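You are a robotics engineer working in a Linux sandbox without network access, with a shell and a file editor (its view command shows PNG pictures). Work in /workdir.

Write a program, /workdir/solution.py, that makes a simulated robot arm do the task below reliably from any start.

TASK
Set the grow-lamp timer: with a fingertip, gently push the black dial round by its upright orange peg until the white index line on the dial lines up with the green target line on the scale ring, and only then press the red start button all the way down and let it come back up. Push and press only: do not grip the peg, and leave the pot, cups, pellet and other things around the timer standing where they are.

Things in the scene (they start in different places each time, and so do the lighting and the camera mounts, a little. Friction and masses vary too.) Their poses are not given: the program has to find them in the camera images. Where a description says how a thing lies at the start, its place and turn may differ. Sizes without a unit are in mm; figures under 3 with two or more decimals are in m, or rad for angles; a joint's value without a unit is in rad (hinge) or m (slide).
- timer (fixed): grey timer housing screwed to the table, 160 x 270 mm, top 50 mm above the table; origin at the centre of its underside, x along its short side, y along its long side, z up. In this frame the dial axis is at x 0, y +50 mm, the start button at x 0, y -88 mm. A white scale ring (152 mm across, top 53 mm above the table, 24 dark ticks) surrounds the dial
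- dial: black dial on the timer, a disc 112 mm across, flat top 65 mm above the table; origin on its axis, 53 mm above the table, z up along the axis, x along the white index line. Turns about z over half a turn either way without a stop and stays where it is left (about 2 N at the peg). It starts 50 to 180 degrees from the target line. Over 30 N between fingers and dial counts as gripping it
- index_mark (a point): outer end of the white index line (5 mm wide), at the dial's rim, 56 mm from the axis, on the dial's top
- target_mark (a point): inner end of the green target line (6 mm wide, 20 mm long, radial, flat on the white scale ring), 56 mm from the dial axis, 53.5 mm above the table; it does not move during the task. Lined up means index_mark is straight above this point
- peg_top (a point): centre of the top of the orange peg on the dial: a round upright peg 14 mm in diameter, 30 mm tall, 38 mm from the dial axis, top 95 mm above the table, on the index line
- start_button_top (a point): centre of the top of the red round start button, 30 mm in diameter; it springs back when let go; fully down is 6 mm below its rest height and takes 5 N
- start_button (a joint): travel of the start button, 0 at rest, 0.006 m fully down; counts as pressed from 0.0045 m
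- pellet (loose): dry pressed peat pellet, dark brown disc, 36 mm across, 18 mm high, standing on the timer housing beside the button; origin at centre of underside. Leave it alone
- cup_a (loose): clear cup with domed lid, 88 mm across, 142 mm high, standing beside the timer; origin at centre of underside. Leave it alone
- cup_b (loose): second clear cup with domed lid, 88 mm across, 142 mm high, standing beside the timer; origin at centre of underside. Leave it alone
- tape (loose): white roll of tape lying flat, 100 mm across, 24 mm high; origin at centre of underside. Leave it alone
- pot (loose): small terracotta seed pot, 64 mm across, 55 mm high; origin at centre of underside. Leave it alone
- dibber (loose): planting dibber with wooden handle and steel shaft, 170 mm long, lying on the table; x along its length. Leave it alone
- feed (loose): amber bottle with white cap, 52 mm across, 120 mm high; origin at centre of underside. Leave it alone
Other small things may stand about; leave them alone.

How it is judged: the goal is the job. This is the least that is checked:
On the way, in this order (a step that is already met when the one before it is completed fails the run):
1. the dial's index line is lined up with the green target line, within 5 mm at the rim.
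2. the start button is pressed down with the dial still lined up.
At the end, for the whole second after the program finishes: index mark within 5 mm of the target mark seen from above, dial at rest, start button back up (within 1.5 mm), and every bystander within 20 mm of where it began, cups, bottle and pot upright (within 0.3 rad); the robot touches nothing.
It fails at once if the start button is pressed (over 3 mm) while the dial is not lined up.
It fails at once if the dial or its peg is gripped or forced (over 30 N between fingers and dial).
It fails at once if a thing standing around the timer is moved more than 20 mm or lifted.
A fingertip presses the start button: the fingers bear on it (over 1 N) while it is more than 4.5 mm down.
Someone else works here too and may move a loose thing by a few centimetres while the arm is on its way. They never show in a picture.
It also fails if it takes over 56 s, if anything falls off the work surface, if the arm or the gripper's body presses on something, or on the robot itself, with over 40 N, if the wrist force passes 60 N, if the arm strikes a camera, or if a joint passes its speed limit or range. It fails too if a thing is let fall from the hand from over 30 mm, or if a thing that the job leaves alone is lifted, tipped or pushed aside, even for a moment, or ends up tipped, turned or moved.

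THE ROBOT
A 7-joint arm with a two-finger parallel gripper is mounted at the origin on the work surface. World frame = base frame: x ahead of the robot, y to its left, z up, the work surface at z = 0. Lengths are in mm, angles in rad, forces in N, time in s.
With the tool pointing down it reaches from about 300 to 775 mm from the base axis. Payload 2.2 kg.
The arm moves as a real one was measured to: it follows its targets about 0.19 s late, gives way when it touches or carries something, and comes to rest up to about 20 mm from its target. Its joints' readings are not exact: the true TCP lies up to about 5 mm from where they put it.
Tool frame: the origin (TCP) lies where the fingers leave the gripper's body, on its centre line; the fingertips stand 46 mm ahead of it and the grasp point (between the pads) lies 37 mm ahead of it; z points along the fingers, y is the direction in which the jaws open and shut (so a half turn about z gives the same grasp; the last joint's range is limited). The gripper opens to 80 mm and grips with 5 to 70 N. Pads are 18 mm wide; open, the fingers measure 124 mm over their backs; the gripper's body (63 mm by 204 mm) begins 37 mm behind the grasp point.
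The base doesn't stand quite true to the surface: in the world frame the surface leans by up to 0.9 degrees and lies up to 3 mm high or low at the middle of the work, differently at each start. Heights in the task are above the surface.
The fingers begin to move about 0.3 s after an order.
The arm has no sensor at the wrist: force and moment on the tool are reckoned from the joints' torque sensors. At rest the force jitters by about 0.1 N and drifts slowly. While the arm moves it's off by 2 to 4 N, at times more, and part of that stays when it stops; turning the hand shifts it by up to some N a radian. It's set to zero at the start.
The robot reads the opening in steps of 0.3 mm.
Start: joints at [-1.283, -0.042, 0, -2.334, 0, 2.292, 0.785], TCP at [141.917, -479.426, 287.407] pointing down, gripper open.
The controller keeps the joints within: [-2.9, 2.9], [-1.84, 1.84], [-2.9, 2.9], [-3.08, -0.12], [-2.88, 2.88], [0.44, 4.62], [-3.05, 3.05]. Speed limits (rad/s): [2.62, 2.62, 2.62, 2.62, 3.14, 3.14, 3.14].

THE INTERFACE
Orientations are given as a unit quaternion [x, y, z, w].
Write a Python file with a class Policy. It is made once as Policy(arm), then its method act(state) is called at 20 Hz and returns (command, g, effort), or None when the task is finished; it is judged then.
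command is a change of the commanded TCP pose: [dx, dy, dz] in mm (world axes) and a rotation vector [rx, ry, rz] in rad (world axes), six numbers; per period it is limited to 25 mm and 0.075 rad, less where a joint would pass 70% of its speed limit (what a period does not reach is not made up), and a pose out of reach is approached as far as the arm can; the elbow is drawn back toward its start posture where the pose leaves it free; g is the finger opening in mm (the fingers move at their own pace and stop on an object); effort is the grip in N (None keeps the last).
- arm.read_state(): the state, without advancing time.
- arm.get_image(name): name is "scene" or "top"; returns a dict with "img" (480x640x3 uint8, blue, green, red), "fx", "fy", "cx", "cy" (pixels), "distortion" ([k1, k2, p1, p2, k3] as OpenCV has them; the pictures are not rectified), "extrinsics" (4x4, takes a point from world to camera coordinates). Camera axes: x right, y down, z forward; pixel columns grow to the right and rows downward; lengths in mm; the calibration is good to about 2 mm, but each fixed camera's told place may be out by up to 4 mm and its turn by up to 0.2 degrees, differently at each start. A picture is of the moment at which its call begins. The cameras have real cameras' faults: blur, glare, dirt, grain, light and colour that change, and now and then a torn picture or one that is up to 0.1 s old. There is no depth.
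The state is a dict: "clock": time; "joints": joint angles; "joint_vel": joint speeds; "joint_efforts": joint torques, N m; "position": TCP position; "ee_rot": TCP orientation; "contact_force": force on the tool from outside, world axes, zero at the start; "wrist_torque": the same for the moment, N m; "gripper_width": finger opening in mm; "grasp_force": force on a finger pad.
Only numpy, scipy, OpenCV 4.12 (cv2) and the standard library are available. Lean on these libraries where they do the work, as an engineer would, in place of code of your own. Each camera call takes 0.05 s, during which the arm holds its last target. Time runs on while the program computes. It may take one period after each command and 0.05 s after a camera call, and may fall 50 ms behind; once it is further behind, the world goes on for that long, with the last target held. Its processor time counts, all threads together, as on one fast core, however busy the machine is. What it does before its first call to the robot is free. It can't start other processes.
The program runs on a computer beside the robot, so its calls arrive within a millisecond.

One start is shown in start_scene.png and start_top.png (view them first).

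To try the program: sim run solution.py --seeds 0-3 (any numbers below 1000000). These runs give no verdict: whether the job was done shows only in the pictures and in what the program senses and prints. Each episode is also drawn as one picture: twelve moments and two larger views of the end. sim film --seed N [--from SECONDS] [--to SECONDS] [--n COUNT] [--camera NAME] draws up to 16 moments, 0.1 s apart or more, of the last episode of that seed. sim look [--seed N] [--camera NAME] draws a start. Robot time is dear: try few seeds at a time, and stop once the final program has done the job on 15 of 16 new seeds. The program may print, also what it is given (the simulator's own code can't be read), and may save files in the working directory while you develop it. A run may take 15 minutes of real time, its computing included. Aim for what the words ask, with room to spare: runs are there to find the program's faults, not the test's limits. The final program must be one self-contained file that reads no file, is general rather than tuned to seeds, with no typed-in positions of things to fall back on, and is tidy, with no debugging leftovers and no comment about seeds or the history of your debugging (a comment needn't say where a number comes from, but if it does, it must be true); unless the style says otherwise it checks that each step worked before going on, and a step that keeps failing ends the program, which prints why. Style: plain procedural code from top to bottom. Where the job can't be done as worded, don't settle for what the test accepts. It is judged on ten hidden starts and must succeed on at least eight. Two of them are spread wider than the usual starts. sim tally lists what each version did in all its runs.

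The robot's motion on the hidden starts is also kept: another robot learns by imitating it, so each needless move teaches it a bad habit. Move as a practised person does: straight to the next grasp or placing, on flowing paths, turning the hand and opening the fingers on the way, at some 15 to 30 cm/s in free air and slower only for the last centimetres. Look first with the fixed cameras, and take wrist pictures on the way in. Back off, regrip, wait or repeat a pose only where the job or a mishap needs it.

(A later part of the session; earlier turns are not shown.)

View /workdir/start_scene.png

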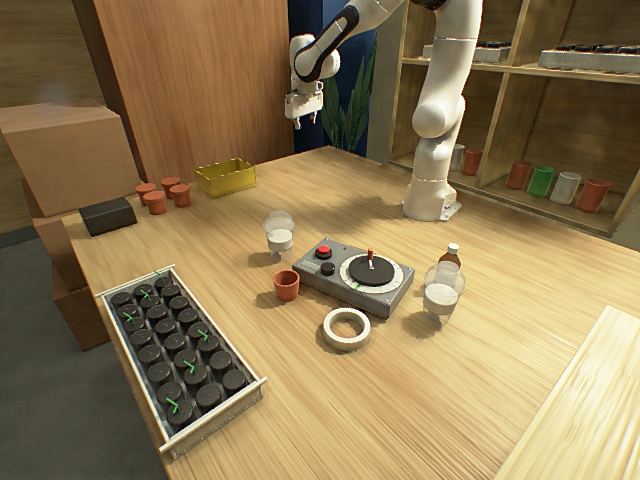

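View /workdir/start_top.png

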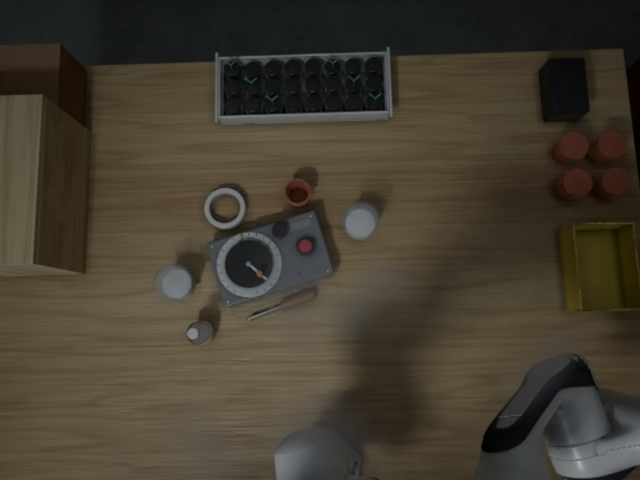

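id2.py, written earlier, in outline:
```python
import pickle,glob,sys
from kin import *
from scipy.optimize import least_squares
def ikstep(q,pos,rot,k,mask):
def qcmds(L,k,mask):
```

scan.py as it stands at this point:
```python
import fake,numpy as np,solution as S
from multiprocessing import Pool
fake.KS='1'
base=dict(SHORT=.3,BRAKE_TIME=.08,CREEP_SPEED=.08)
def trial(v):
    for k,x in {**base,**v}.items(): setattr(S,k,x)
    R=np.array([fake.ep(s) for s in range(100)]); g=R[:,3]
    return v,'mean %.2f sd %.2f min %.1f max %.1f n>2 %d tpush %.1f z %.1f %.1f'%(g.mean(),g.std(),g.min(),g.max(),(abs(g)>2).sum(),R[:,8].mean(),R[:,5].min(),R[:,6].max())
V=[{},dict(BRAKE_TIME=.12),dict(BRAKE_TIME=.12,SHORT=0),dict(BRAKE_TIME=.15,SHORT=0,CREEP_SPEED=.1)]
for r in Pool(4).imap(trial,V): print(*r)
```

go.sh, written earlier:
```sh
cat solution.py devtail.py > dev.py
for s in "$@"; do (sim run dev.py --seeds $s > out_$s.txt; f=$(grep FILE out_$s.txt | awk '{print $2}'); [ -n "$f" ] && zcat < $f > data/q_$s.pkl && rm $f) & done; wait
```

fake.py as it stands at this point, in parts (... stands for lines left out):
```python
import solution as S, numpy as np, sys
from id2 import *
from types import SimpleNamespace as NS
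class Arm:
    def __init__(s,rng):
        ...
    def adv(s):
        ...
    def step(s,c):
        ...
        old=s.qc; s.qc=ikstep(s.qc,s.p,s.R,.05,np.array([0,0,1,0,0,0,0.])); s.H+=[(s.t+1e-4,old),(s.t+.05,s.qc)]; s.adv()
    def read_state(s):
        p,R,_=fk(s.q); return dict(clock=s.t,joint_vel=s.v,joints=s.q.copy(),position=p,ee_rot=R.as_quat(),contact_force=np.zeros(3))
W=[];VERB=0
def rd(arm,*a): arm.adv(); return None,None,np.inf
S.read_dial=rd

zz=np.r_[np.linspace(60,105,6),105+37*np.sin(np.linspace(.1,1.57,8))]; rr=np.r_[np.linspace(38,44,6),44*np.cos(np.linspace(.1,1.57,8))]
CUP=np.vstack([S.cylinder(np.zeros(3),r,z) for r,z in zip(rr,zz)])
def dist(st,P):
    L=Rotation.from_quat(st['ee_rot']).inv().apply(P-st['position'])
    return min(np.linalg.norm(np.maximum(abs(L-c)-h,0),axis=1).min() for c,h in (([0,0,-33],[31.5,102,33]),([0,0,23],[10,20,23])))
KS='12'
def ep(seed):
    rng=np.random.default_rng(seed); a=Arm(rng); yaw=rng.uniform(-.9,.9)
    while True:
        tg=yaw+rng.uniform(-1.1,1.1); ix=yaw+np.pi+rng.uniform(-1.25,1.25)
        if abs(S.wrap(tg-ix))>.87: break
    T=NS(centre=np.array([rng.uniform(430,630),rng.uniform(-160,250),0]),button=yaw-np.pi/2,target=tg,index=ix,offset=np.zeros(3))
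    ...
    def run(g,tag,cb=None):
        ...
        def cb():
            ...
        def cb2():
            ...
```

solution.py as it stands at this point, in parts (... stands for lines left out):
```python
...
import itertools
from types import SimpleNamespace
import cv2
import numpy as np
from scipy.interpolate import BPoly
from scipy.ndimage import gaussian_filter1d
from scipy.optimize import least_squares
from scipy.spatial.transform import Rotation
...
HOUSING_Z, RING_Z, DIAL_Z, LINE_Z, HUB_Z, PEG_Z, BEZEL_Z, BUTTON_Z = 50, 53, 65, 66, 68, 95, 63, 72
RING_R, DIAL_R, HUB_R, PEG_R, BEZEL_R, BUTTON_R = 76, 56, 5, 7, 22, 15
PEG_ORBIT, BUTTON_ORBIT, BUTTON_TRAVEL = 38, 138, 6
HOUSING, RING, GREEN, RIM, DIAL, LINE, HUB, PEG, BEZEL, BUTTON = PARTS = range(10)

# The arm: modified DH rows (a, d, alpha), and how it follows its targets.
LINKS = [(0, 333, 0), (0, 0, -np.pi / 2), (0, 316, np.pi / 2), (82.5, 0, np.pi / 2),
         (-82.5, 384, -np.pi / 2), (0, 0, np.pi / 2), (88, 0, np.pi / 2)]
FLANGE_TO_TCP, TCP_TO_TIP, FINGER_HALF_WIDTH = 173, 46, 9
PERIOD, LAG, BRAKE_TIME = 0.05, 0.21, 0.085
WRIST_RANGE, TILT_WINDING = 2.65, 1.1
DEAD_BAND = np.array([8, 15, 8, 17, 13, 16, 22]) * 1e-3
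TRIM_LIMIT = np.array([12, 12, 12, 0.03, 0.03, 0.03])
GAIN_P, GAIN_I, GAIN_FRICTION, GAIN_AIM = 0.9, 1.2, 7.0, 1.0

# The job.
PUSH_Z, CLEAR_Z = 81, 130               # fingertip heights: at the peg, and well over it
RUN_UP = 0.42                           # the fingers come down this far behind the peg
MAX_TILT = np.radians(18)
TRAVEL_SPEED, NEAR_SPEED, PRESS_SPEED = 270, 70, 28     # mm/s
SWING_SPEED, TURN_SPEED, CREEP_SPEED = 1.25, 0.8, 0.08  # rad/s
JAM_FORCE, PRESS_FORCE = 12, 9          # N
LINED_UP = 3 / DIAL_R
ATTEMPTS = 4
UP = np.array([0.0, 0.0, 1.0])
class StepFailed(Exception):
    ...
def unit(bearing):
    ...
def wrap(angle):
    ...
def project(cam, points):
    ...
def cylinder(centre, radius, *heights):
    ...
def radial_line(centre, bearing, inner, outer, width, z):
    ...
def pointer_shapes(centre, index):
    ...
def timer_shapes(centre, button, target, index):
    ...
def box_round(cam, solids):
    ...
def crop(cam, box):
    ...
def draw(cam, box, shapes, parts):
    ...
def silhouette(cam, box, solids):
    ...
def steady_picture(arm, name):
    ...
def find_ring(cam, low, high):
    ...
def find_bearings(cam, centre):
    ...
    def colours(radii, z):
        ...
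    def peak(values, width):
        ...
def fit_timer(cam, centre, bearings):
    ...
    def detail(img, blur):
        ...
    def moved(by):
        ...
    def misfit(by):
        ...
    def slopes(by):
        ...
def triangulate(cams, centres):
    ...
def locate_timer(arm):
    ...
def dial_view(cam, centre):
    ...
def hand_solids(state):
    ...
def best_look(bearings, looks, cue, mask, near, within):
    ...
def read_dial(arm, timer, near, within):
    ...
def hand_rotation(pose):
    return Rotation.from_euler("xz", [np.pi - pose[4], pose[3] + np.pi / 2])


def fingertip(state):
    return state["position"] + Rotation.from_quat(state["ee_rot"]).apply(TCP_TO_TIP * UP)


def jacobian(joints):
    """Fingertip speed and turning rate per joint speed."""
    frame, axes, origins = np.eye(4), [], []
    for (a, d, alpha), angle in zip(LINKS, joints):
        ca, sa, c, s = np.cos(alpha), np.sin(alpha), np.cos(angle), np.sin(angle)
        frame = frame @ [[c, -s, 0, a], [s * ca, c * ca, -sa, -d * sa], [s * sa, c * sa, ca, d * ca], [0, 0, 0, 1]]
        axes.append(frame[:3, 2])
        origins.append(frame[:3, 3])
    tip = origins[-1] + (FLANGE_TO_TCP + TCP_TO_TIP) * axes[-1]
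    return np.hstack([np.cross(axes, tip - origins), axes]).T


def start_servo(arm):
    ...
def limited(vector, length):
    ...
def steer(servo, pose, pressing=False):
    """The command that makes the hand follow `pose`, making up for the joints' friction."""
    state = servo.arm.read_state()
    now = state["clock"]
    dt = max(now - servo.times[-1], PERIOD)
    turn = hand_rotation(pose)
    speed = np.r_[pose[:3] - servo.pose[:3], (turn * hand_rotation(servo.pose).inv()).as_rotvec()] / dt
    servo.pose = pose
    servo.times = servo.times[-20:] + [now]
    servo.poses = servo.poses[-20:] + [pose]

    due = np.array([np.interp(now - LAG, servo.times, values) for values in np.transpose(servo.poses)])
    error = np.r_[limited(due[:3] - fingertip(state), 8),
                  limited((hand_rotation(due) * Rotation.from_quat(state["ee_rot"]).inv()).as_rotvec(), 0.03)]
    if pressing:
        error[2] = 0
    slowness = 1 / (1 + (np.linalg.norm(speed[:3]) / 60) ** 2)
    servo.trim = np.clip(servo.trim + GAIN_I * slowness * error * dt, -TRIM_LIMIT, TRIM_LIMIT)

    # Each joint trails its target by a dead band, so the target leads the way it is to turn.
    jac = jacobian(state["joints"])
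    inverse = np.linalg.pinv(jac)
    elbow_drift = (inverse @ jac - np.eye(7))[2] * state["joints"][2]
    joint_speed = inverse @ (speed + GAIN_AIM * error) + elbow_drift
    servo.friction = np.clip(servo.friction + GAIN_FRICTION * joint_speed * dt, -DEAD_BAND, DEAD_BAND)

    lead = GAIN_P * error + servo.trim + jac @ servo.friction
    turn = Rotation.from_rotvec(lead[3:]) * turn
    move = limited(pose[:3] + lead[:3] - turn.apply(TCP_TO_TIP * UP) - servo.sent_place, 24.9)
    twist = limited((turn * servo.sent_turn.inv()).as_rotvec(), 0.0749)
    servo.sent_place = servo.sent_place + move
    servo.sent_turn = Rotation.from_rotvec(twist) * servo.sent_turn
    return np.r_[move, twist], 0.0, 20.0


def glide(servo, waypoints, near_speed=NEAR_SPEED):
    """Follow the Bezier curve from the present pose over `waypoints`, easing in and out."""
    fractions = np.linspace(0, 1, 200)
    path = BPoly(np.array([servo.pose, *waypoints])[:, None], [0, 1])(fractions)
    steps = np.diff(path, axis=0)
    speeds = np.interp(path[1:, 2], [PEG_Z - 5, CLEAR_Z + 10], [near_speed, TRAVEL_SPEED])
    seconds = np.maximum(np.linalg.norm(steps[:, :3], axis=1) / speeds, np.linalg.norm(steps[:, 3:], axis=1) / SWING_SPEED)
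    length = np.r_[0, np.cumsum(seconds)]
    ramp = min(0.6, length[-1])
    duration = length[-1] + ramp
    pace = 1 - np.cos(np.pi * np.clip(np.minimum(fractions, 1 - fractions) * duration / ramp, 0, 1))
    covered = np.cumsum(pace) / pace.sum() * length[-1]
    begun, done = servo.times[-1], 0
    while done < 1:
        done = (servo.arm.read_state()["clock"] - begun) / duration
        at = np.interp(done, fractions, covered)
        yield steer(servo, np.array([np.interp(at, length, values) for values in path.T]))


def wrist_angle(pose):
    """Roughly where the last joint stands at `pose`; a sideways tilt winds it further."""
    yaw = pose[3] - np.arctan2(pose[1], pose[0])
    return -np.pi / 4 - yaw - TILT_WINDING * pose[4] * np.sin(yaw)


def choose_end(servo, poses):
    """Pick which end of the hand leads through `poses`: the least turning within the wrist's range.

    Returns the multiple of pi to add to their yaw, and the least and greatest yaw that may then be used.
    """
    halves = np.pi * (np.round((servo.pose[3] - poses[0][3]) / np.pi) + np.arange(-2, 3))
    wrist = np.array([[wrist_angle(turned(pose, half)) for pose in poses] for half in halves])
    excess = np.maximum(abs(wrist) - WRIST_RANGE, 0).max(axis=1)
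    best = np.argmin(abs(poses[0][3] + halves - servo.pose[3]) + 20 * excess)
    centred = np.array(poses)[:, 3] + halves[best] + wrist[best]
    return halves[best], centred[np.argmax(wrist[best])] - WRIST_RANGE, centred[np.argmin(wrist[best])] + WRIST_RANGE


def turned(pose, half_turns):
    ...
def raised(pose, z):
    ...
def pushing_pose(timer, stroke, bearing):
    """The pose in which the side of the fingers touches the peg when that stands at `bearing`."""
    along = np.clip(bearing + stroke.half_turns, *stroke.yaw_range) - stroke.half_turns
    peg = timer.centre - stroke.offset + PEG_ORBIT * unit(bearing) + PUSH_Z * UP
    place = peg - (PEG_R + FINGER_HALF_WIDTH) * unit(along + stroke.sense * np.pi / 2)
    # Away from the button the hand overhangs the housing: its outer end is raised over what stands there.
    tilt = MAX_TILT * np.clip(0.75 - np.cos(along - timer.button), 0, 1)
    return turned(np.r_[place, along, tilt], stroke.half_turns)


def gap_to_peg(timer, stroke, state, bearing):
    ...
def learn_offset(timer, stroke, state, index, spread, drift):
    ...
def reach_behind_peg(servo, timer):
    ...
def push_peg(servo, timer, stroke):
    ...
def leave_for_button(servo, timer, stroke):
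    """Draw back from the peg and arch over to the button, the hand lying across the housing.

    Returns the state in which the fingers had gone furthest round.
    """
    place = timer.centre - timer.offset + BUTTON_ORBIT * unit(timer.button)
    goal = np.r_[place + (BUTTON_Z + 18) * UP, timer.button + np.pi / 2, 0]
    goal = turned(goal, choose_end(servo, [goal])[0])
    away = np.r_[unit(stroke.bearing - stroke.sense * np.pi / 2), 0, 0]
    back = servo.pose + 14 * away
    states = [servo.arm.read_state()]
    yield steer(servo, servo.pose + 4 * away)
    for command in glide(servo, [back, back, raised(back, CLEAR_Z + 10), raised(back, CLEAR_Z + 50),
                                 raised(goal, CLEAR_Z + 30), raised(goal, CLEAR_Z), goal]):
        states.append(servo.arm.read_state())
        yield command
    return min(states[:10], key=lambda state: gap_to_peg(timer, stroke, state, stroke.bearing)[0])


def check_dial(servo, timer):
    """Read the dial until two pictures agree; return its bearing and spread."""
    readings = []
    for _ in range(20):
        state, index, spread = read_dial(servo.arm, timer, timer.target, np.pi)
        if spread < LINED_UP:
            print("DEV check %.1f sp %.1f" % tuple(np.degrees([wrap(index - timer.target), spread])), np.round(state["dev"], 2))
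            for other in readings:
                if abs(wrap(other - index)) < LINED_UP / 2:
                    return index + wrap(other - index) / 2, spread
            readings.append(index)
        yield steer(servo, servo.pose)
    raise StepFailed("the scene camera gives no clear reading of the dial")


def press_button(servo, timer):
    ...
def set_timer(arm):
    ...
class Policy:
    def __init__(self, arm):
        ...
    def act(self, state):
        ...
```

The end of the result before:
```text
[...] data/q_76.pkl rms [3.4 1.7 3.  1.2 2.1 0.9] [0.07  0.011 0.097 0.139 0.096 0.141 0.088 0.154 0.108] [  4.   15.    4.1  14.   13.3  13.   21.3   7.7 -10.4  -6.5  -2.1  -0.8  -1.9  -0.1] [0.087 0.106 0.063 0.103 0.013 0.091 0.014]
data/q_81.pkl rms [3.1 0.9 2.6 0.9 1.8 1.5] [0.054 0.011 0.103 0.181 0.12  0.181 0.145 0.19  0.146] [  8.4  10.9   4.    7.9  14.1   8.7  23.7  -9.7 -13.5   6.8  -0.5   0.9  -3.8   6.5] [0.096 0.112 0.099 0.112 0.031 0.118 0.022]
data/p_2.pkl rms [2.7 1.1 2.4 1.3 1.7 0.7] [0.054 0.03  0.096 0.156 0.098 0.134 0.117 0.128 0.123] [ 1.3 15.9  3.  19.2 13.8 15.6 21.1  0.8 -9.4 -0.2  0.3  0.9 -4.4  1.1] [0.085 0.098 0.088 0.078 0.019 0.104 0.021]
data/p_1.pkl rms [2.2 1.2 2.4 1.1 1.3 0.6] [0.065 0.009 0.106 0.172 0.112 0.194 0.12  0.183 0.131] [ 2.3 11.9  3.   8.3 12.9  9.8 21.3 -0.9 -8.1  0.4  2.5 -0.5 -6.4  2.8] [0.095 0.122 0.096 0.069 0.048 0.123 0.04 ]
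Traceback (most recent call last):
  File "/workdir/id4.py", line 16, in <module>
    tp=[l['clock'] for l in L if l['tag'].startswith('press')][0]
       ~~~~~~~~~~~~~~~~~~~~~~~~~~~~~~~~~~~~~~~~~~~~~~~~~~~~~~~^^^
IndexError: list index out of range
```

```bash
cd /workdir; cat > id5.py <<'E'
from id2 import *
MS=[4.97,.647,3.23,3.59,1.23,1.67,1.47]; CM=np.array([(.004,.002,-.048),(-.003,-.029,.0035),(.0275,.039,-.0665),(-.053,.104,.0275),(-.012,.041,-.038),(.06,-.014,-.01),(.005,0,.1)]); IS=[.01,.015,.025,.025,.02,.004,.006]
def mass(q):
    T=np.eye(4);ax=[];org=[];M=np.zeros((7,7))
    for i,((a,d,al),t) in enumerate(zip(DH,q)):
        ca,sa,c,s=np.cos(al),np.sin(al),np.cos(t),np.sin(t);a/=1000;d/=1000
        T=T@np.array([[c,-s,0,a],[s*ca,c*ca,-sa,-d*sa],[s*sa,c*sa,ca,d*ca],[0,0,0,1]])
        ax.append(T[:3,2]);org.append(T[:3,3]);A=np.array(ax);Jv=np.cross(A,T[:3,3]+T[:3,:3]@CM[i]-np.array(org))
        M[:i+1,:i+1]+=MS[i]*Jv@Jv.T+IS[i]*A@A.T
    return M
def jf(q): J=fk(q,107)[2].copy(); J[:3]/=1000; return J
KQ=np.array([40,30,50,25,35,25,10.]);KD=np.array([4,6,5,5,3,2,1.])
# D,T1,Kx,Kr,Dx,Dr,kq*7,kd*7,f*7,off*7,arm,mscale
x0=np.r_[.03,.02,400,15,37,2,KQ,KD,[.8,1.2,.8,1.2,.6,.5,.5],[0]*7,.2,1]; sc=np.r_[.02,.02,200,10,20,2,KQ*.3,KD*.3,[.4]*7,[.4]*7,.1,.1]
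def mats(X,J,M):
    A=J[:3].T@J[:3];B=J[3:].T@J[3:];I=np.eye(7);c=lambda k:X[:,k,None,None]
    return c(2)*A+c(3)*B+X[:,6:13,None]*I, c(4)*A+c(5)*B+X[:,13:20,None]*I, c(35)*M+c(34)*I
def dyn(X,K,Dm,M,e,v,dt,ext=0):
    rhs=(K@e[...,None]+M@v[...,None]/dt)+(X[:,27:34]+ext)[...,None]; A=M/dt+Dm; w=v
    for it in range(3): w=np.linalg.solve(A+(X[:,20:27]/np.maximum(abs(w),.004))[...,None]*np.eye(7),rhs)[...,0]
    return w
def sim3(t,Qc,X,Q,JM):
    dt=.0125; ts=np.arange(t[0],t[-1]+.02,dt); tt=np.c_[t,t+.0499].ravel();P=len(X)
    U=np.array([np.interp(ts[:,None]-X[:,0],tt,np.c_[np.r_[Qc[0,j],Qc[:-1,j]],Qc[:,j]].ravel()) for j in range(7)]).transpose(1,2,0)
    f=np.tile(Qc[0],(P,1));q=np.tile(Q[0],(P,1));v=0*q;o=[];a=1-np.exp(-dt/X[:,1:2]);last=-1
    for u,k in zip(U,np.searchsorted(t,ts+1e-6)-1):
        if k!=last: Ms=mats(X,*JM[k]); last=k
        o.append(q);f=f+(u-f)*a; v=dyn(X,*Ms,f-q,v,dt); q=q+v*dt
    return np.array(o)[np.round((t-t[0])/dt).astype(int)].transpose(1,0,2)
if __name__=='__main__':
  f=sys.argv[1]
  L=pickle.load(open(f,'rb'))['log']; tp=[l['clock'] for l in L if l['tag'].startswith('press')][0]; L=[l for l in L if l['clock']<tp+.8]
  t=np.array([l['clock'] for l in L]);Q=np.array([l['joints'] for l in L])
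  w=np.array([(not l['tag'].startswith('push')) for l in L])
  Js=np.array([fk(q,219)[2]*np.array([1,1,1,200,200,200])[:,None] for q in Q]); JM=[(jf(q),mass(q)) for q in Q]
  q=Q0.copy();Qc=[]
  for i,l in enumerate(L):
    for it in range(6):
        p,R,J=fk(q); e=np.r_[l['cmd']-p,(Rotation.from_quat(l['crot'])*R.inv()).as_rotvec()]
        Ji=np.linalg.pinv(J); N=np.eye(7)-Ji@J; j=min(i+4,len(L)-1); q=q+Ji@e+N@(Q[j]+.012*np.tanh(L[j]['joint_vel']/.02)-q)
    Qc.append(q)
  Qc=np.array(Qc)
  def F(X): return np.c_[np.einsum('nij,pnj->pni',Js,sim3(t,Qc,X,Q,JM)-Q)[:,w].reshape(len(X),-1),(X-x0)/sc*2]
  def Jf(x): r=F(np.vstack([x,x+np.diag(sc*.03)])); return ((r[1:]-r[0])/(sc*.03)[:,None]).T
  r=least_squares(lambda x:F(x[None])[0],x0,Jf,loss='soft_l1',f_scale=1,max_nfev=30,x_scale=sc,bounds=(np.r_[-.03,.002,[0]*25,[-5]*7,0,0],5000))
  np.set_printoptions(precision=2)
  print(f,'rms',np.sqrt((r.fun[:-36].reshape(-1,6)**2).mean(0)).round(1),r.x[:6],'\n  kq',r.x[6:13].round(),'kd',r.x[13:20].round(1),'f',r.x[20:27],'off',r.x[27:34],r.x[34:]); np.save(f[:-4]+'_dyn.npy',r.x)
E
export OMP_NUM_THREADS=1; for n in q_7 q_81 q_95 q_76; do python3 id5.py data/$n.pkl & done; wait; for n in p_1 p_2; do python3 id5.py data/$n.pkl & done; wait
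```

```text
data/q_81.pkl rms [0.8 0.6 0.5 0.4 0.4 0.4] [  0.06   0.02 419.64  13.87  41.74   2.04] 
  kq [40. 29. 45. 25. 36. 26. 10.] kd [3.2 6.  5.7 5.  2.7 2.2 0.9] f [1.35 1.16 0.51 0.98 0.98 0.75 0.64] off [ 0.36  1.05 -0.18 -0.68  0.06  0.06 -0.27] [0.05 0.95]
data/q_7.pkl rms [0.9 0.7 1.1 0.7 0.4 0.2] [  0.06   0.02 381.25  10.18  36.84   1.47] 
  kq [37. 26. 55. 22. 36. 30. 10.] kd [4.6 5.8 4.5 4.9 3.5 3.2 1.1] f [0.74 0.9  0.75 0.89 0.67 0.71 0.46] off [-0.18  0.92 -0.1  -0.58  0.05  0.12 -0.05] [0.03 0.85]
data/q_95.pkl rms [0.6 0.8 0.8 0.6 0.5 0.2] [  0.05   0.02 364.75  16.13  37.86   2.27] 
  kq [32. 25. 43. 23. 34. 22.  8.] kd [3.9 5.5 7.3 5.2 3.3 2.3 1. ] f [1.01 1.16 0.67 0.72 0.83 0.63 0.53] off [ 0.1   0.78 -0.38 -0.51  0.12  0.1  -0.05] [0.04 0.99]
data/q_76.pkl rms [0.4 0.9 0.7 0.5 0.5 0.2] [  0.05   0.02 330.82  14.6   30.25   1.96] 
  kq [37. 26. 56. 20. 38. 21. 10.] kd [5.1 5.9 5.4 4.8 2.9 2.2 1.2] f [0.77 1.   0.92 0.66 0.88 0.57 0.54] off [-0.38  0.92  0.28 -0.52  0.13 -0.06 -0.01] [0.03 0.85]
data/p_2.pkl rms [1.  0.5 0.9 0.6 0.6 0.2] [  0.05   0.02 353.78  15.33  34.09   2.37] 
  kq [36. 27. 41. 25. 40. 25. 10.] kd [4.4 7.  5.  4.8 3.1 3.  1. ] f [1.   0.77 0.7  1.06 1.06 0.59 0.54] off [ 0.29  0.99 -0.42 -0.63  0.11 -0.06 -0.08] [0.09 0.93]
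data/p_1.pkl rms [1.  0.4 0.5 0.5 0.5 0.2] [  0.05   0.02 337.4   13.44  32.06   1.97] 
  kq [34. 26. 40. 25. 39. 26. 10.] kd [4.2 6.1 5.1 5.2 3.2 3.2 1. ] f [0.87 0.79 0.64 0.96 0.92 0.68 0.52] off [ 0.3   0.92 -0.48 -0.6   0.12  0.06 -0.07] [0.06 0.88]
```

```bash
cd /workdir; python3 - <<'E'
s=open('solution.py').read()
def rep(a,b):
    global s
    assert s.count(a)==1,a
    s=s.replace(a,b)
rep("DEAD_BAND = np.array([8, 15, 8, 17, 13, 16, 22]) * 1e-3\n","""JOINT_STIFFNESS = np.diag([36e3, 27e3, 48e3, 23e3, 37e3, 25e3, 10e3])   # N mm/rad
HAND_STIFFNESS = np.diag([0.37, 0.37, 0.37, 14e3, 14e3, 14e3])          # at the flange: N/mm, N mm/rad
JOINT_FRICTION = np.array([850, 900, 700, 850, 850, 630, 520])          # N mm
JOINT_SAG = np.array([0, -930, 0, 580, -100, -50, 0])                   # N mm
FS = 0.9
""")
rep("FLANGE_TO_TCP, TCP_TO_TIP, FINGER_HALF_WIDTH = 173, 46, 9","FLANGE, FLANGE_TO_TIP, TCP_TO_TIP, FINGER_HALF_WIDTH = 107, 112, 46, 9")
rep('''def jacobian(joints):
    """Fingertip speed and turning rate per joint speed."""''','''def jacobian(joints, beyond=FLANGE_TO_TIP):
    """Speed and turning rate, per joint speed, of the point `beyond` the flange."""''')
rep("tip = origins[-1] + (FLANGE_TO_TCP + TCP_TO_TIP) * axes[-1]","point = origins[-1] + (FLANGE + beyond) * axes[-1]")
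rep("tip - origins","point - origins")
rep("""    # Each joint trails its target by a dead band, so the target leads the way it is to turn.
    jac = jacobian(state["joints"])
""","""    # The arm hangs on springs from its target: stretch them by what each joint's friction takes.
    jac, flange = jacobian(state["joints"]), jacobian(state["joints"], 0)
    springs = JOINT_STIFFNESS + flange.T @ HAND_STIFFNESS @ flange
""")
rep("-DEAD_BAND, DEAD_BAND)","-1, 1)\n    stretch = np.linalg.solve(springs, FS * JOINT_FRICTION * servo.friction + JOINT_SAG)")
rep("jac @ servo.friction","jac @ stretch")
rep("= 0.9, 1.2, 7.0, 1.0","= 0.5, 1.2, 400, 1.0")
rep("near_speed=NEAR_SPEED):","near_speed=NEAR_SPEED, end_pace=0.0):")
rep("easing in and out.","easing in, and out to `end_pace`.")
rep("""    duration = length[-1] + ramp
    pace = 1 - np.cos(np.pi * np.clip(np.minimum(fractions, 1 - fractions) * duration / ramp, 0, 1))
""","""    duration = length[-1] + ramp * (1 - end_pace / 2)
    ease = np.sin(np.pi / 2 * np.minimum(fractions * duration / ramp, 1)) ** 2
    pace = np.minimum(ease, end_pace + (1 - end_pace) * ease[::-1])
""")
rep("raised(goal, CLEAR_Z), goal]):","raised(goal, CLEAR_Z), goal],\n                         end_pace=PRESS_SPEED / NEAR_SPEED):")
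rep("(BUTTON_Z + 18) * UP","(BUTTON_Z + 22) * UP")
rep("""        yield steer(servo, servo.pose)
    raise""","""        yield steer(servo, raised(servo.pose, max(servo.pose[2] - 2 * PERIOD * PRESS_SPEED, lowest)))
    raise""")
rep('''    """Read the dial until two pictures agree; return its bearing and spread."""
    readings = []''','''    """Read the dial, sinking on toward the button, until two pictures agree; return its bearing and spread."""
    readings, lowest = [], timer.centre[2] + BUTTON_Z + 16''')
open('solution.py','w').write(s)
E
cat > fake.py <<'E'
import solution as S, numpy as np, sys, glob
from id5 import *
from types import SimpleNamespace as NS
DY=[np.load(f) for f in sorted(glob.glob('data/*_dyn.npy'))]
class Arm:
    def __init__(s,rng):
        x=DY[rng.integers(len(DY))].copy(); x[0]+=rng.uniform(-.01,.01); x[20:27]*=rng.uniform(.8,1.25,7); x[[27,29]]=0; s.X=x[None]
        s.q=Q0.copy(); s.qc=Q0.copy(); s.f=Q0.copy(); s.t=0; s.H=[(-1,Q0),(0,Q0)]; s.p,s.R,_=fk(Q0); s.F=np.zeros(3); s.v=np.zeros(7); s.floor=None; s.Fz=0
    def adv(s):
        T=np.array([h[0] for h in s.H[-12:]]);U=np.array([h[1] for h in s.H[-12:]])
        Ms=mats(s.X,jf(s.q),mass(s.q)); ext=fk(s.q,219)[2][:3].T@s.F/1000; dt=.0125
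        for k in range(4):
            u=np.array([np.interp(s.t-s.X[0,0],T,U[:,j]) for j in range(7)]); s.t+=dt
            s.f+=(u-s.f)*(1-np.exp(-dt/s.X[0,1])); s.v=dyn(s.X,*Ms,(s.f-s.q)[None],s.v[None],dt,ext)[0]; s.q=s.q+s.v*dt
    def step(s,c):
        s.p=s.p+c[:3]; s.R=Rotation.from_rotvec(c[3:])*s.R
        old=s.qc; s.qc=ikstep(s.qc,s.p,s.R,.05,np.array([0,0,1,0,0,0,0.])); s.H+=[(s.t+1e-4,old),(s.t+.05,s.qc)]; s.adv()
    def read_state(s):
        p,R,_=fk(s.q); return dict(clock=s.t,joint_vel=s.v,joints=s.q.copy(),position=p,ee_rot=R.as_quat(),contact_force=np.zeros(3))
def rd(arm,t,near,within): arm.adv(); return arm.read_state()|{'dev':[0,0]},(t.target if within>3 else None),.01
S.read_dial=rd; S.print=lambda *a:None
def ep(seed,trace=False):
    rng=np.random.default_rng(seed); a=Arm(rng); yaw=rng.uniform(-.8,.8)
    while True:
        tg=yaw+rng.uniform(-1.1,1.1); ix=yaw+np.pi+rng.uniform(-1.2,1.2)
        if abs(S.wrap(tg-ix))>.87: break
    T=NS(centre=np.array([rng.uniform(430,630),rng.uniform(-160,250),0]),button=yaw-np.pi/2,target=tg,index=ix,offset=np.zeros(3))
    sv=S.start_servo(a); C=[]; P=[]; q7=[0]
    tip=lambda:S.fingertip(a.read_state())
    def run(g,cb=None):
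        try:
            while True:
                c=next(g)[0]; a.step(c); C.append(c[:3]); P.append(tip()); q7.append(abs(a.qc[6])); cb and cb()
        except StopIteration as e: return e.value
    st=run(S.reach_behind_peg(sv,T)); G=[]; E=[]; n0=len(C); t1=a.t
    def cb():
        G.append(S.gap_to_peg(T,st,a.read_state(),st.last)[0]); j=Rotation.from_quat(a.read_state()['ee_rot']).apply([0,1,0])*[1,1,0]
        E.append((abs((tip()-T.centre)@j)/np.linalg.norm(j)-38,tip()[2]-81))
        if len(G)>10: a.F=-2*S.unit(st.bearing+st.sense*np.pi/2)
    run(S.push_peg(sv,T,st),cb); t2=a.t; G=G[-1:]; n1=len(C); E=np.array(E[4:])
    def cb2():
        if len(G)>1 and G[-1]>min(G)+.1: a.F=np.zeros(3)
        if tip()[2]<99 and a.t<t2+1.1: G.append(S.gap_to_peg(T,st,a.read_state(),st.last)[0])
    run(S.leave_for_button(sv,T,st),cb2); a.F=np.zeros(3); n2=len(P); run(S.check_dial(sv,T)); zc=tip()[2]
    while tip()[2]>72: a.step(S.steer(sv,S.raised(sv.pose,sv.pose[2]-1.4),True)[0]); P.append(tip())
    D=np.array(P[n2:]); C=np.array(C)
    if trace: print((D-sv.pose[:3]*[1,1,0]).T.round(1))
    return [min(G),abs(E[:,0]).max(),abs(E[:,1]).max(),np.linalg.norm((tip()-sv.pose[:3])[:2]),np.linalg.norm(np.diff(D[:,:2],axis=0),axis=1).sum(),np.maximum(np.diff(D[:,2]),0).sum(),zc,np.sqrt((np.diff(C[n0:n1],axis=0)**2).sum(1).mean()),max(q7),t2-t1]
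E
cat > scan.py <<'E'
import fake,numpy as np,solution as S,sys
from multiprocessing import Pool
np.set_printoptions(precision=1,suppress=True,linewidth=200)
base=dict(GAIN_P=.5,GAIN_I=1.2,GAIN_FRICTION=400,GAIN_AIM=1.,FS=.9,LAG=.21,BRAKE_TIME=.085)
base.update(eval(sys.argv[1]))
def trial(v):
    for k,x in {**base,**v}.items(): setattr(S,k,x)
    R=np.array([fake.ep(s) for s in range(48)]); g=R[:,0]
    return '%-50s gap %.2f sd %.2f n>2 %d'%(v,g.mean(),g.std(),(abs(g)>2).sum()),R[:,1:].mean(0),R[:,1:6].max(0),R[:,6].min().round(),R[:,8].max().round(2)
print('rad z btnxy wander bounce zcheck jit q7 tpush')
for r in Pool(4).imap(trial,eval(sys.argv[2])): print(*r)
E
export OMP_NUM_THREADS=1; time python3 scan.py {} "[{},dict(GAIN_P=.9),dict(GAIN_P=.2),dict(GAIN_I=.5),dict(GAIN_AIM=0),dict(GAIN_AIM=.4),dict(FS=.7),dict(FS=1.05),dict(GAIN_FRICTION=200),dict(GAIN_FRICTION=900,GAIN_AIM=.3),dict(LAG=.18),dict(LAG=.24)]"
```

```text
rad z btnxy wander bounce zcheck jit q7 tpush
{}                                                 gap 0.14 sd 0.26 n>2 0 [ 3.6  2.1  1.   8.4  0.1 90.8  1.6  2.2  4.6] [ 9.2  4.3  1.7 13.   1. ] 86.0 3.06
{'GAIN_P': 0.9}                                    gap 0.03 sd 0.40 n>2 0 [ 3.6  2.3  1.3 14.4  0.6 90.4  1.8  2.2  4.6] [ 9.   4.   2.6 31.   4.1] 84.0 3.05
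{'GAIN_P': 0.2}                                    gap 0.06 sd 0.30 n>2 0 [ 4.   2.2  1.1  6.4  0.  91.9  1.6  2.2  4.6] [9.3 4.6 1.9 9.8 0.3] 89.0 3.06
{'GAIN_I': 0.5}                                    gap 0.10 sd 0.22 n>2 0 [ 3.1  2.1  1.2  7.4  0.1 91.1  1.5  2.2  5. ] [ 9.6  3.8  2.  12.   0.9] 87.0 3.06
{'GAIN_AIM': 0}                                    gap 0.09 sd 0.24 n>2 0 [ 4.   2.2  1.6  7.8  0.1 90.7  1.6  2.2  4.7] [ 9.2  4.5  3.3 13.2  1.2] 86.0 3.06
{'GAIN_AIM': 0.4}                                  gap 0.13 sd 0.22 n>2 0 [ 3.8  2.2  1.4  8.   0.1 90.7  1.6  2.2  4.6] [ 9.2  4.5  2.2 13.2  1.1] 86.0 3.06
{'FS': 0.7}                                        gap 0.09 sd 0.31 n>2 0 [ 3.7  2.6  0.9  8.2  0.1 91.2  1.4  2.2  4.7] [ 9.2  4.9  1.6 13.1  1.1] 87.0 3.06
{'FS': 1.05}                                       gap 0.12 sd 0.25 n>2 0 [ 3.6  1.9  1.1  8.6  0.1 90.4  1.7  2.2  4.6] [ 9.2  4.1  2.3 13.   0.8] 86.0 3.06
{'GAIN_FRICTION': 200}                             gap 0.11 sd 0.31 n>2 0 [ 3.8  2.2  1.2  8.2  0.1 90.7  1.4  2.2  4.6] [ 9.4  3.9  1.9 13.9  0.9] 87.0 3.06
{'GAIN_FRICTION': 900, 'GAIN_AIM': 0.3}            gap 0.07 sd 0.26 n>2 0 [ 3.6  2.3  1.3  7.9  0.1 90.8  1.8  2.2  4.6] [ 9.   4.7  2.4 13.1  1.2] 86.0 3.06
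{'LAG': 0.18}                                      gap 0.16 sd 0.29 n>2 0 [ 3.9  2.1  1.   8.8  0.1 90.2  1.6  2.2  4.6] [ 8.8  4.3  1.6 13.1  0.9] 86.0 3.06
{'LAG': 0.24}                                      gap 0.03 sd 0.41 n>2 0 [ 3.3  2.1  0.9  7.6  0.1 91.8  1.6  2.2  4.7] [ 9.7  4.1  1.9 11.2  1. ] 87.0 3.06

real	1m15.801s
user	4m55.946s
sys	0m0.121s
```

```bash
cd /workdir; sed -i 's/= 0.5, 1.2, 400, 1.0/= 0.3, 1.0, 300, 1.0/; /^FS = 0.9/d; s/FS \* JOINT_FRICTION/JOINT_FRICTION/; s/\[850, 900, 700, 850, 850, 630, 520\]/[800, 850, 660, 800, 800, 600, 500]/' solution.py
cat > q7.py <<'E'
import fake,numpy as np,solution as S
from multiprocessing import Pool
def f(s):
    log=[]; o=S.steer
    def st(sv,p,pr=False):
        log.append((sv.arm.t,sv.arm.qc[6],S.wrist_angle(sv.pose),sv.arm.qc[2],sv.pose[2],sv.pose[4],np.hypot(*sv.pose[:2]),sv.arm.qc[5],abs(sv.arm.v).max())); return o(sv,p,pr)
    S.steer=st; r=fake.ep(s); S.steer=o; L=np.array(log); return s,np.array(r),L[np.argmax(abs(L[:,1]))],L[:,-1].max(),abs(L[:,3]).max()
np.set_printoptions(precision=2,suppress=True,linewidth=200)
R=Pool(4).map(f,range(240))
for s,r,l,v,_ in R:
    if r[8]>2.9 or abs(r[0])>1 or r[1]>7: print(s,r[:4],l)
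print(np.mean([r[1] for r in R],0),max(r[3] for r in R),max(r[4] for r in R))
E
OMP_NUM_THREADS=1 python3 q7.py
```

```text
6 [0.17 5.35 1.75 1.06] [  3.8    2.97   2.68   0.53  83.93   0.   470.85   2.7    0.4 ]
9 [-0.82  3.39  1.65  1.15] [  4.85  -3.06  -2.66  -0.19  81.4    0.31 436.18   2.62   0.14]
27 [-1.11  2.65  2.03  2.08] [  9.9    2.09   2.25  -0.28 106.03  -0.16 673.3    2.55   0.15]
38 [0.09 9.47 1.34 0.72] [  4.75  -2.88  -2.67   0.02  81.06   0.31 547.31   2.53   0.03]
48 [0.3  5.54 1.51 1.93] [  4.55  -2.97  -2.66  -0.04  81.2    0.31 490.51   2.59   0.06]
76 [0.14 8.74 2.45 0.86] [  4.45  -3.03  -2.67  -0.1   81.51   0.31 455.2    2.61   0.13]
86 [ 0.28 11.09  1.89  1.29] [  2.9    2.9    2.75   0.39 109.91   0.31 494.64   2.27   0.66]
98 [0.34 6.82 2.23 1.3 ] [  4.55  -3.05  -2.66  -0.14  81.31   0.31 440.52   2.62   0.11]
114 [0.35 4.37 1.27 1.31] [  4.5   -2.9   -2.66   0.02  81.01   0.31 521.13   2.57   0.03]
115 [0.18 8.85 2.65 1.15] [  2.65   2.87   2.72   0.31 112.68   0.31 523.97   2.21   0.61]
125 [-0.23  7.03  1.21  1.69] [  3.6    2.93   2.7    0.47  85.2    0.04 480.98   2.65   0.35]
138 [-1.17  2.79  3.1   1.45] [  9.85   2.31   2.44  -0.42 112.93  -0.12 510.03   2.76   0.39]
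159 [0.28 7.1  2.17 0.85] [  4.6   -3.08  -2.66  -0.18  81.27   0.31 424.2    2.64   0.12]
164 [-0.61  5.33  0.69  0.74] [  3.7    2.94   2.68   0.54  82.39   0.   445.72   2.75   0.36]
185 [ 0.14 10.97  1.66  1.  ] [  4.65  -2.81  -2.68   0.08  81.     0.31 571.48   2.51   0.02]
200 [0.24 7.98 1.81 1.21] [  4.85  -3.05  -2.66  -0.18  81.83   0.31 447.71   2.61   0.15]
215 [-0.26 11.24  2.09  0.94] [  4.75  -3.07  -2.68  -0.16  81.1    0.31 439.39   2.61   0.11]
219 [0.25 3.3  1.36 0.89] [  4.85  -2.91  -2.68  -0.02  81.21   0.31 537.15   2.53   0.04]
220 [ 0.26 14.32  3.    0.69] [  4.65  -2.86  -2.69   0.05  81.     0.31 551.77   2.53   0.01]
233 [-1.18  3.48  1.87  1.39] [ 13.1    2.07   2.19  -0.25  67.4   -0.   595.1    2.57   0.1 ]
[ 0.09  3.83  2.28  1.27  6.32  0.03 91.4   1.54  2.27  4.62] 2.666560054450632 1.7363908636683665
```

```bash
cd /workdir; cat > q7.py <<'E'
import fake,numpy as np,solution as S
from multiprocessing import Pool
def f(s):
    log=[]; o=S.steer
    def st(sv,p,pr=False):
        log.append((sv.arm.t,sv.arm.qc[6],S.wrist_angle(sv.pose),sv.arm.qc[1],sv.arm.qc[2],sv.pose[2],sv.pose[4],np.hypot(*sv.pose[:2]),sv.arm.qc[5],(abs(sv.arm.v)/np.array([2.62]*4+[3.14]*3)).max())); return o(sv,p,pr)
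    S.steer=st; r=fake.ep(s); S.steer=o; L=np.array(log); return s,np.array(r),L[np.argmax(abs(L[:,1]))],L[np.argmax(L[:,-1])],abs(L[:,4]).max(),L[:,8].max()
np.set_printoptions(precision=2,suppress=True,linewidth=200)
R=Pool(4).map(f,range(240))
print('t q7 pred q2 q3 z tilt r q6 speed')
for s,r,l,v,q3,q6 in R:
    if v[-1]>.58 or q3>1.1: print(s,r[:3],v,'q3max %.2f q6max %.2f'%(q3,q6))
for s,r,l,v,q3,q6 in R:
    if r[8]>2.92: print('Q7',s,r[:3],l)
print(np.mean([r[1] for r in R],0))
E
OMP_NUM_THREADS=1 python3 q7.py
```

```text
t q7 pred q2 q3 z tilt r q6 speed
33 [-0.06  4.96  1.65] [  6.4    1.63   2.19   0.29  -0.27  81.    -0.27 488.21   3.05   0.59] q3max 0.64 q6max 3.12
37 [0.21 3.21 2.27] [ 10.     2.22   2.26   0.02  -0.5  148.83  -0.18 482.57   2.77   0.63] q3max 0.51 q6max 3.06
50 [-0.03  2.53  4.05] [  8.4    1.63   1.72   0.07  -0.21 147.88  -0.19 499.88   2.73   0.6 ] q3max 0.30 q6max 2.89
51 [0.17 3.96 2.04] [ 10.75   2.     2.06   0.    -0.33 148.61  -0.18 475.39   2.78   0.68] q3max 0.36 q6max 3.02
62 [0.37 2.12 2.42] [  7.55   2.15   2.18  -0.    -0.42 147.19  -0.2  473.42   2.82   0.64] q3max 0.44 q6max 3.10
87 [0.23 2.1  1.83] [  6.85   1.58   1.68  -0.04  -0.09 148.44  -0.18 455.97   2.75   0.64] q3max 0.23 q6max 2.94
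95 [0.16 5.59 2.17] [  9.9   -0.57  -0.54   0.1    0.18 133.3    0.01 473.39   2.63   0.62] q3max 0.65 q6max 2.79
96 [0.26 2.27 2.58] [  8.     2.43   2.36  -0.05  -0.58 147.2   -0.2  454.7    2.84   0.83] q3max 0.58 q6max 3.15
111 [0.4  2.98 2.96] [  9.    -0.59  -0.53  -0.06  -0.01 130.68   0.01 401.8    2.7    0.59] q3max 0.61 q6max 2.89
117 [0.18 2.78 1.62] [  8.85   2.05   2.11  -0.01  -0.34 147.15  -0.2  472.18   2.82   0.69] q3max 0.37 q6max 3.08
129 [-0.23  3.58  2.36] [  8.25  -0.48  -0.42  -0.08   0.02 133.68   0.01 398.69   2.68   0.59] q3max 0.68 q6max 2.88
134 [0.43 2.51 3.41] [  9.1    2.4    2.35  -0.05  -0.8  144.89  -0.21 456.61   2.87   0.84] q3max 0.81 q6max 3.18
147 [0.08 2.66 1.6 ] [  8.05   2.54   2.51  -0.01  -0.95 147.73  -0.18 470.39   2.79   0.58] q3max 0.95 q6max 3.15
168 [0.01 3.71 3.3 ] [ 10.9    1.54   1.65  -0.03  -0.14 148.83  -0.18 458.6    2.74   0.6 ] q3max 0.21 q6max 2.95
170 [0.09 5.42 1.7 ] [ 10.1   -1.26  -1.46   0.23   0.72 134.13   0.04 502.32   2.56   0.47] q3max 1.17 q6max 3.12
194 [0.17 1.59 2.6 ] [  7.85   1.87   1.94   0.05  -0.25 147.98  -0.19 493.74   2.76   0.63] q3max 0.32 q6max 2.96
197 [0.13 1.8  2.54] [  7.5    2.19   2.21  -0.07  -0.36 144.22  -0.22 444.25   2.89   0.85] q3max 0.36 q6max 3.14
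208 [-0.01  3.27  2.74] [  8.9   -0.63  -0.64  -0.07   0.38 147.61   0.19 446.72   2.84   0.77] q3max 0.55 q6max 3.19
209 [0.16 5.07 1.04] [  9.45  -0.97  -1.18   0.09   1.73 149.2    0.14 455.68   2.73   1.02] q3max 1.74 q6max 3.22
224 [0.11 2.53 1.27] [  8.35  -0.38  -0.34  -0.01   0.12 134.83   0.01 430.25   2.66   0.63] q3max 0.61 q6max 2.85
232 [0.09 3.77 1.67] [  8.85  -0.35  -0.3    0.02   0.15 131.45   0.01 438.3    2.66   0.64] q3max 0.63 q6max 2.83
234 [0.45 4.13 2.55] [ 11.15   1.41   1.51   0.    -0.15 148.87  -0.18 471.76   2.72   0.59] q3max 0.23 q6max 2.82
239 [0.3  1.63 1.9 ] [  7.7    1.57   1.66  -0.03  -0.09 148.83  -0.18 459.6    2.73   0.61] q3max 0.30 q6max 2.96
Q7 6 [0.17 5.35 1.75] [  3.8    2.97   2.68   0.3    0.53  83.93   0.   470.85   2.7    0.15]
Q7 9 [-0.82  3.39  1.65] [  4.85  -3.06  -2.66   0.21  -0.19  81.4    0.31 436.18   2.62   0.05]
Q7 48 [0.3  5.54 1.51] [  4.55  -2.97  -2.66   0.31  -0.04  81.2    0.31 490.51   2.59   0.02]
Q7 76 [0.14 8.74 2.45] [  4.45  -3.03  -2.67   0.25  -0.1   81.51   0.31 455.2    2.61   0.05]
Q7 98 [0.34 6.82 2.23] [  4.55  -3.05  -2.66   0.22  -0.14  81.31   0.31 440.52   2.62   0.04]
Q7 125 [-0.23  7.03  1.21] [  3.6    2.93   2.7    0.31   0.47  85.2    0.04 480.98   2.65   0.13]
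Q7 159 [0.28 7.1  2.17] [  4.6   -3.08  -2.66   0.19  -0.18  81.27   0.31 424.2    2.64   0.05]
Q7 164 [-0.61  5.33  0.69] [  3.7    2.94   2.68   0.24   0.54  82.39   0.   445.72   2.75   0.14]
Q7 200 [0.24 7.98 1.81] [  4.85  -3.05  -2.66   0.23  -0.18  81.83   0.31 447.71   2.61   0.06]
Q7 215 [-0.26 11.24  2.09] [  4.75  -3.07  -2.68   0.22  -0.16  81.1    0.31 439.39   2.61   0.04]
[ 0.09  3.83  2.28  1.27  6.32  0.03 91.4   1.54  2.27  4.62]
```

```bash
cd /workdir; python3 - <<'E'
s=open('solution.py').read()
def rep(a,b):
    global s
    assert s.count(a)==1,a
    s=s.replace(a,b)
rep("""    move = limited(pose[:3] + lead[:3] - turn.apply(TCP_TO_TIP * UP) - servo.sent_place, 24.9)
    twist = limited((turn * servo.sent_turn.inv()).as_rotvec(), 0.0749)
    servo.sent_place = servo.sent_place + move
    servo.sent_turn = Rotation.from_rotvec(twist) * servo.sent_turn
    return np.r_[move, twist], 0.0, 20.0
""","""    command = np.r_[limited(pose[:3] + lead[:3] - turn.apply(TCP_TO_TIP * UP) - servo.sent_place, 24.9),
                    limited((turn * servo.sent_turn.inv()).as_rotvec(), 0.0749)]
    # The controller drops what exceeds its limits, so ask for no more and send the rest next time.
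    command /= max(1, abs(inverse @ command).max() / (JOINT_SPEED * PERIOD))
    servo.sent_place = servo.sent_place + command[:3]
    servo.sent_turn = Rotation.from_rotvec(command[3:]) * servo.sent_turn
    return command, 0.0, 20.0
""")
rep("WRIST_RANGE, TILT_WINDING = 2.65, 1.1","WRIST_RANGE, JOINT_SPEED = 2.68, 1.55")
rep("""    return -np.pi / 4 - yaw - TILT_WINDING * pose[4] * np.sin(yaw)""","""    winding = np.interp(np.hypot(pose[0], pose[1]), [430, 560], [2.1, 1.2])
    return -np.pi / 4 - yaw - winding * pose[4] * np.sin(yaw)""")
rep("""[back, back, raised(back, CLEAR_Z + 10), raised(back, CLEAR_Z + 50),""","""[back, back, raised(level, CLEAR_Z + 10), raised(level, CLEAR_Z + 50),""")
rep("    states = [servo.arm.read_state()]\n","    level = np.r_[back[:4], 0]\n    states = [servo.arm.read_state()]\n")
rep("np.clip(0.75 - np.cos(along - timer.button), 0, 1)","np.clip(0.5 - np.cos(along - timer.button), 0, 1)")
open('solution.py','w').write(s)
s=open('fake.py').read()
s=s.replace("def ep(","""zz=np.r_[np.linspace(60,105,6),105+37*np.sin(np.linspace(.1,1.57,8))]; rr=np.r_[np.linspace(38,44,6),44*np.cos(np.linspace(.1,1.57,8))]
CUP=np.vstack([S.cylinder(np.zeros(3),r,z) for r,z in zip(rr,zz)])
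def dist(st,P):
    L=Rotation.from_quat(st['ee_rot']).inv().apply(P-st['position'])
    return min(np.linalg.norm(np.maximum(abs(L-c)-h,0),axis=1).min() for c,h in (([0,0,-33],[31.5,102,33]),([0,0,23],[10,20,23])))
def ep(""")
s=s.replace("    sv=S.start","""    X,Y=S.unit(np.float64(yaw)),S.unit(np.float64(yaw+np.pi/2)); CP=[np.vstack([CUP+T.centre+y*Y+x*X for y in (CD,-100-CD) for x in (-50,0,50)]) for CD in (150,125)]; DD=[]
    sv=S.start""").replace("q7.append(abs(a.qc[6]));","q7.append(abs(a.qc[6])); DD.append([dist(a.read_state(),p) for p in CP]);")
s=s.replace("max(q7),t2-t1]","max(q7),t2-t1,*np.min(DD,0),max(abs(np.clip(b+st.half_turns,*st.yaw_range)-b-st.half_turns) for b in (st.first,st.last))]")
open('fake.py','w').write(s)
E
cat >> q7.py <<'E'
A=np.array([r[1] for r in R]); print('clear',A[:,10:12].min(0),'misalign',np.sort(A[:,12])[-12:], 'gap',A[:,0].std(),A[:,0].min())
E
OMP_NUM_THREADS=1 python3 q7.py
```

```text
t q7 pred q2 q3 z tilt r q6 speed
Q7 6 [0.16 4.83 1.74] [  3.8    3.     2.71   0.3    0.53  83.96   0.   471.29   2.7    0.15]
Q7 18 [0.16 5.69 0.95] [  3.75   2.92   2.7    0.58   0.33  97.11   0.   623.44   2.45   0.2 ]
Q7 47 [0.09 4.91 2.94] [  3.65   2.95   2.71   0.42   0.39  88.1    0.   542.13   2.6    0.15]
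Q7 85 [-0.24  4.86  2.3 ] [  3.75   2.97   2.72   0.36   0.5   87.36   0.13 488.86   2.51   0.15]
Q7 86 [-0.43  6.89  2.02] [  2.9    3.03   2.79   0.34   0.39 109.94   0.28 496.89   2.34   0.25]
Q7 90 [0.38 3.86 1.1 ] [  3.45   2.95   2.71   0.37   0.4   88.54   0.   518.26   2.64   0.16]
Q7 95 [0.08 4.92 2.2 ] [  3.5    2.95   2.72   0.35   0.45  89.5    0.14 493.43   2.5    0.18]
Q7 115 [0.26 6.31 2.23] [  2.6    2.95   2.74   0.39   0.32 121.19   0.31 525.25   2.22   0.23]
Q7 125 [-0.04  7.15  1.25] [  3.65   2.97   2.71   0.31   0.46  83.58   0.   480.95   2.7    0.12]
Q7 139 [ 0.23 10.12  1.18] [  3.6    3.09   2.8    0.44   0.49 108.55   0.31 524.06   2.26   0.29]
Q7 143 [-0.1   4.82  2.49] [  3.6    2.96   2.71   0.33   0.43  83.72   0.   488.96   2.68   0.14]
Q7 159 [ 0.27 13.6   1.86] [  4.45  -2.94  -2.68   0.18  -0.2   81.05   0.31 424.92   2.73   0.05]
Q7 164 [-0.85  4.88  0.69] [  3.7    2.97   2.71   0.25   0.54  82.4    0.   446.18   2.75   0.14]
Q7 178 [0.25 3.51 1.49] [  3.7    2.93   2.67   0.34   0.47  86.02   0.   495.61   2.67   0.14]
Q7 200 [ 0.31 13.38  1.66] [  4.75  -2.93  -2.7    0.22  -0.18  81.24   0.31 448.19   2.68   0.05]
[ 0.06  3.9   2.23  1.32  6.41  0.03 91.53  1.5   2.29  4.63 21.6   7.5   0.04]
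clear [14.67  0.  ] misalign [0.37 0.4  0.41 0.43 0.47 0.48 0.49 0.49 0.53 0.54 0.57 0.58] gap 0.31383157596326366 -1.1139854402300582
```

```bash
cd /workdir; python3 - <<'E'
s=open('solution.py').read()
def rep(a,b):
    global s
    assert s.count(a)==1,a
    s=s.replace(a,b)
rep("WRIST_RANGE, JOINT_SPEED = 2.68, 1.55","WRIST_MIN, WRIST_MAX, JOINT_SPEED = -2.68, 2.52, 1.55")
rep("np.maximum(abs(wrist) - WRIST_RANGE, 0).max(axis=1)","abs(wrist - np.clip(wrist, WRIST_MIN, WRIST_MAX)).max(axis=1)")
rep("] - WRIST_RANGE, centred[np.argmin(wrist[best])] + WRIST_RANGE","] - WRIST_MAX, centred[np.argmin(wrist[best])] - WRIST_MIN")
rep("np.clip(0.5 - np.cos","np.clip(0.65 - np.cos")
open('solution.py','w').write(s)
E
OMP_NUM_THREADS=1 python3 q7.py; bash go.sh 47 50 60 3; for s in 47 50 60 3; do grep -v "DEV t" out_$s.txt; done
```

```text
t q7 pred q2 q3 z tilt r q6 speed
Q7 9 [-0.45  6.88  1.7 ] [  4.7   -2.93  -2.68   0.2   -0.21  81.18   0.31 436.82   2.71   0.06]
Q7 86 [-0.44 10.6   2.13] [  2.95   2.92   2.69   0.36   0.38 103.45   0.28 495.02   2.32   0.24]
Q7 98 [ 0.17 12.29  2.42] [  4.4   -2.92  -2.69   0.21  -0.15  81.17   0.31 441.08   2.7    0.05]
Q7 159 [ 0.34 13.6   2.25] [  4.45  -2.94  -2.68   0.18  -0.2   81.05   0.31 424.92   2.73   0.05]
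Q7 200 [ 0.24 13.38  1.74] [  4.75  -2.93  -2.7    0.22  -0.18  81.24   0.31 448.19   2.68   0.05]
[ 0.06  4.12  2.27  1.32  6.49  0.04 91.49  1.5   2.25  4.64 21.51  7.44  0.06]
clear [8.84 0.  ] misalign [0.45 0.46 0.47 0.48 0.48 0.49 0.53 0.55 0.58 0.64 0.65 0.76] gap 0.30049617593685685 -1.1004715646266714
seed 47: ran (18.27 s, 0.47 s of it while the program computed)
  peaks (forces smoothed over 0.04 s; joint_speed as a share of its limit): {'wrist_N': 16.71, 'joint_speed': 0.32}
  printed:
    DEV [561.15707389   3.12762316   0.        ] [ 0.44975714 -3.93705559  0.        ] [217.94232121 358.39122364 192.1582255 ] [ 0.13692055 -0.1226796   0.20455184]
    DEV check 0.5 sp 1.0 [0.94 0.95]
    DEV check 0.4 sp 1.0 [0.94 0.95]
    DEV predicted 0.5
    The index line is 0.4 mm from the target line.
    DEV press z 65.6 stop 66.2 force 15.1 [0.8 1.3]
    The start button was pressed to its stop and let go.
    DONE at 14.5
    TRUTH miss deg 0.55 (mm 0.5)  tgt change -0.04
    FILE data/d_562_2.pkl
seed 47 drawn, picture: /workdir/pics/film_28_47.png
1 run
seed 50: ran (19.37 s, 0.47 s of it while the program computed)
  peaks (forces smoothed over 0.04 s; joint_speed as a share of its limit): {'wrist_N': 18.27, 'joint_speed': 0.41}
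  printed:
    DEV [487.47880244 104.82614452   0.        ] [-0.87975108  3.02150213  0.        ] [311.76119831  68.60025843 246.46722965] [1.84090439 0.67057366 0.39396865]
    DEV check 0.2 sp 1.0 [0.82 0.94]
    DEV check 0.2 sp 1.0 [0.82 0.94]
    DEV predicted 0.3
    The index line is 0.2 mm from the target line.
    DEV press z 65.2 stop 65.9 force 15.7 [0.9 0.3]
    The start button was pressed to its stop and let go.
    DONE at 15.5
    TRUTH miss deg 0.25 (mm 0.2)  tgt change 0.00
    FILE data/d_487_106.pkl
seed 50 drawn, picture: /workdir/pics/film_30_50.png
1 run
seed 60: ran (17.45 s, 0.45 s of it while the program computed)
  peaks (forces smoothed over 0.04 s; joint_speed as a share of its limit): {'wrist_N': 17.67, 'joint_speed': 0.41}
  printed:
    DEV [ 537.60037387 -160.50274883    0.        ] [-3.35986906  1.20854438  0.        ] [267.93842601 320.52586907 140.10663033] [ 0.08636998 -0.16977156 -0.01477427]
    DEV check 1.9 sp 1.4 [0.88 0.93]
    DEV check 2.1 sp 1.4 [0.88 0.93]
    DEV predicted 0.5
    The index line is 1.9 mm from the target line.
    DEV press z 67.7 stop 66.1 force 12.0 [ 0.4 -1.3]
    The start button was pressed to its stop and let go.
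    DONE at 13.5
    TRUTH miss deg 1.29 (mm 1.3)  tgt change -0.12
    FILE data/d_536_-160.pkl
seed 60 drawn, picture: /workdir/pics/film_27_60.png
1 run
seed 3: ran (16.29 s, 0.44 s of it while the program computed)
  peaks (forces smoothed over 0.04 s; joint_speed as a share of its limit): {'wrist_N': 17.21, 'joint_speed': 0.43}
  printed:
    DEV [549.32627869 -86.5493322    0.        ] [1.26161181 5.22924777 0.        ] [283.61666218  68.03149877 154.63349569] [ 0.29578608 -0.18374047 -2.82259024]
    DEV check 0.0 sp 1.4 [0.82 0.67]
    DEV check 0.0 sp 1.4 [0.82 0.67]
    DEV predicted 0.1
    The index line is 0.0 mm from the target line.
    DEV press z 65.9 stop 65.6 force 12.3 [0.8 0.1]
    The start button was pressed to its stop and let go.
    DONE at 12.3
    TRUTH miss deg -0.09 (mm -0.1)  tgt change 0.04
    FILE data/d_549_-85.pkl
seed 3 drawn, picture: /workdir/pics/film_29_3.png
1 run
```

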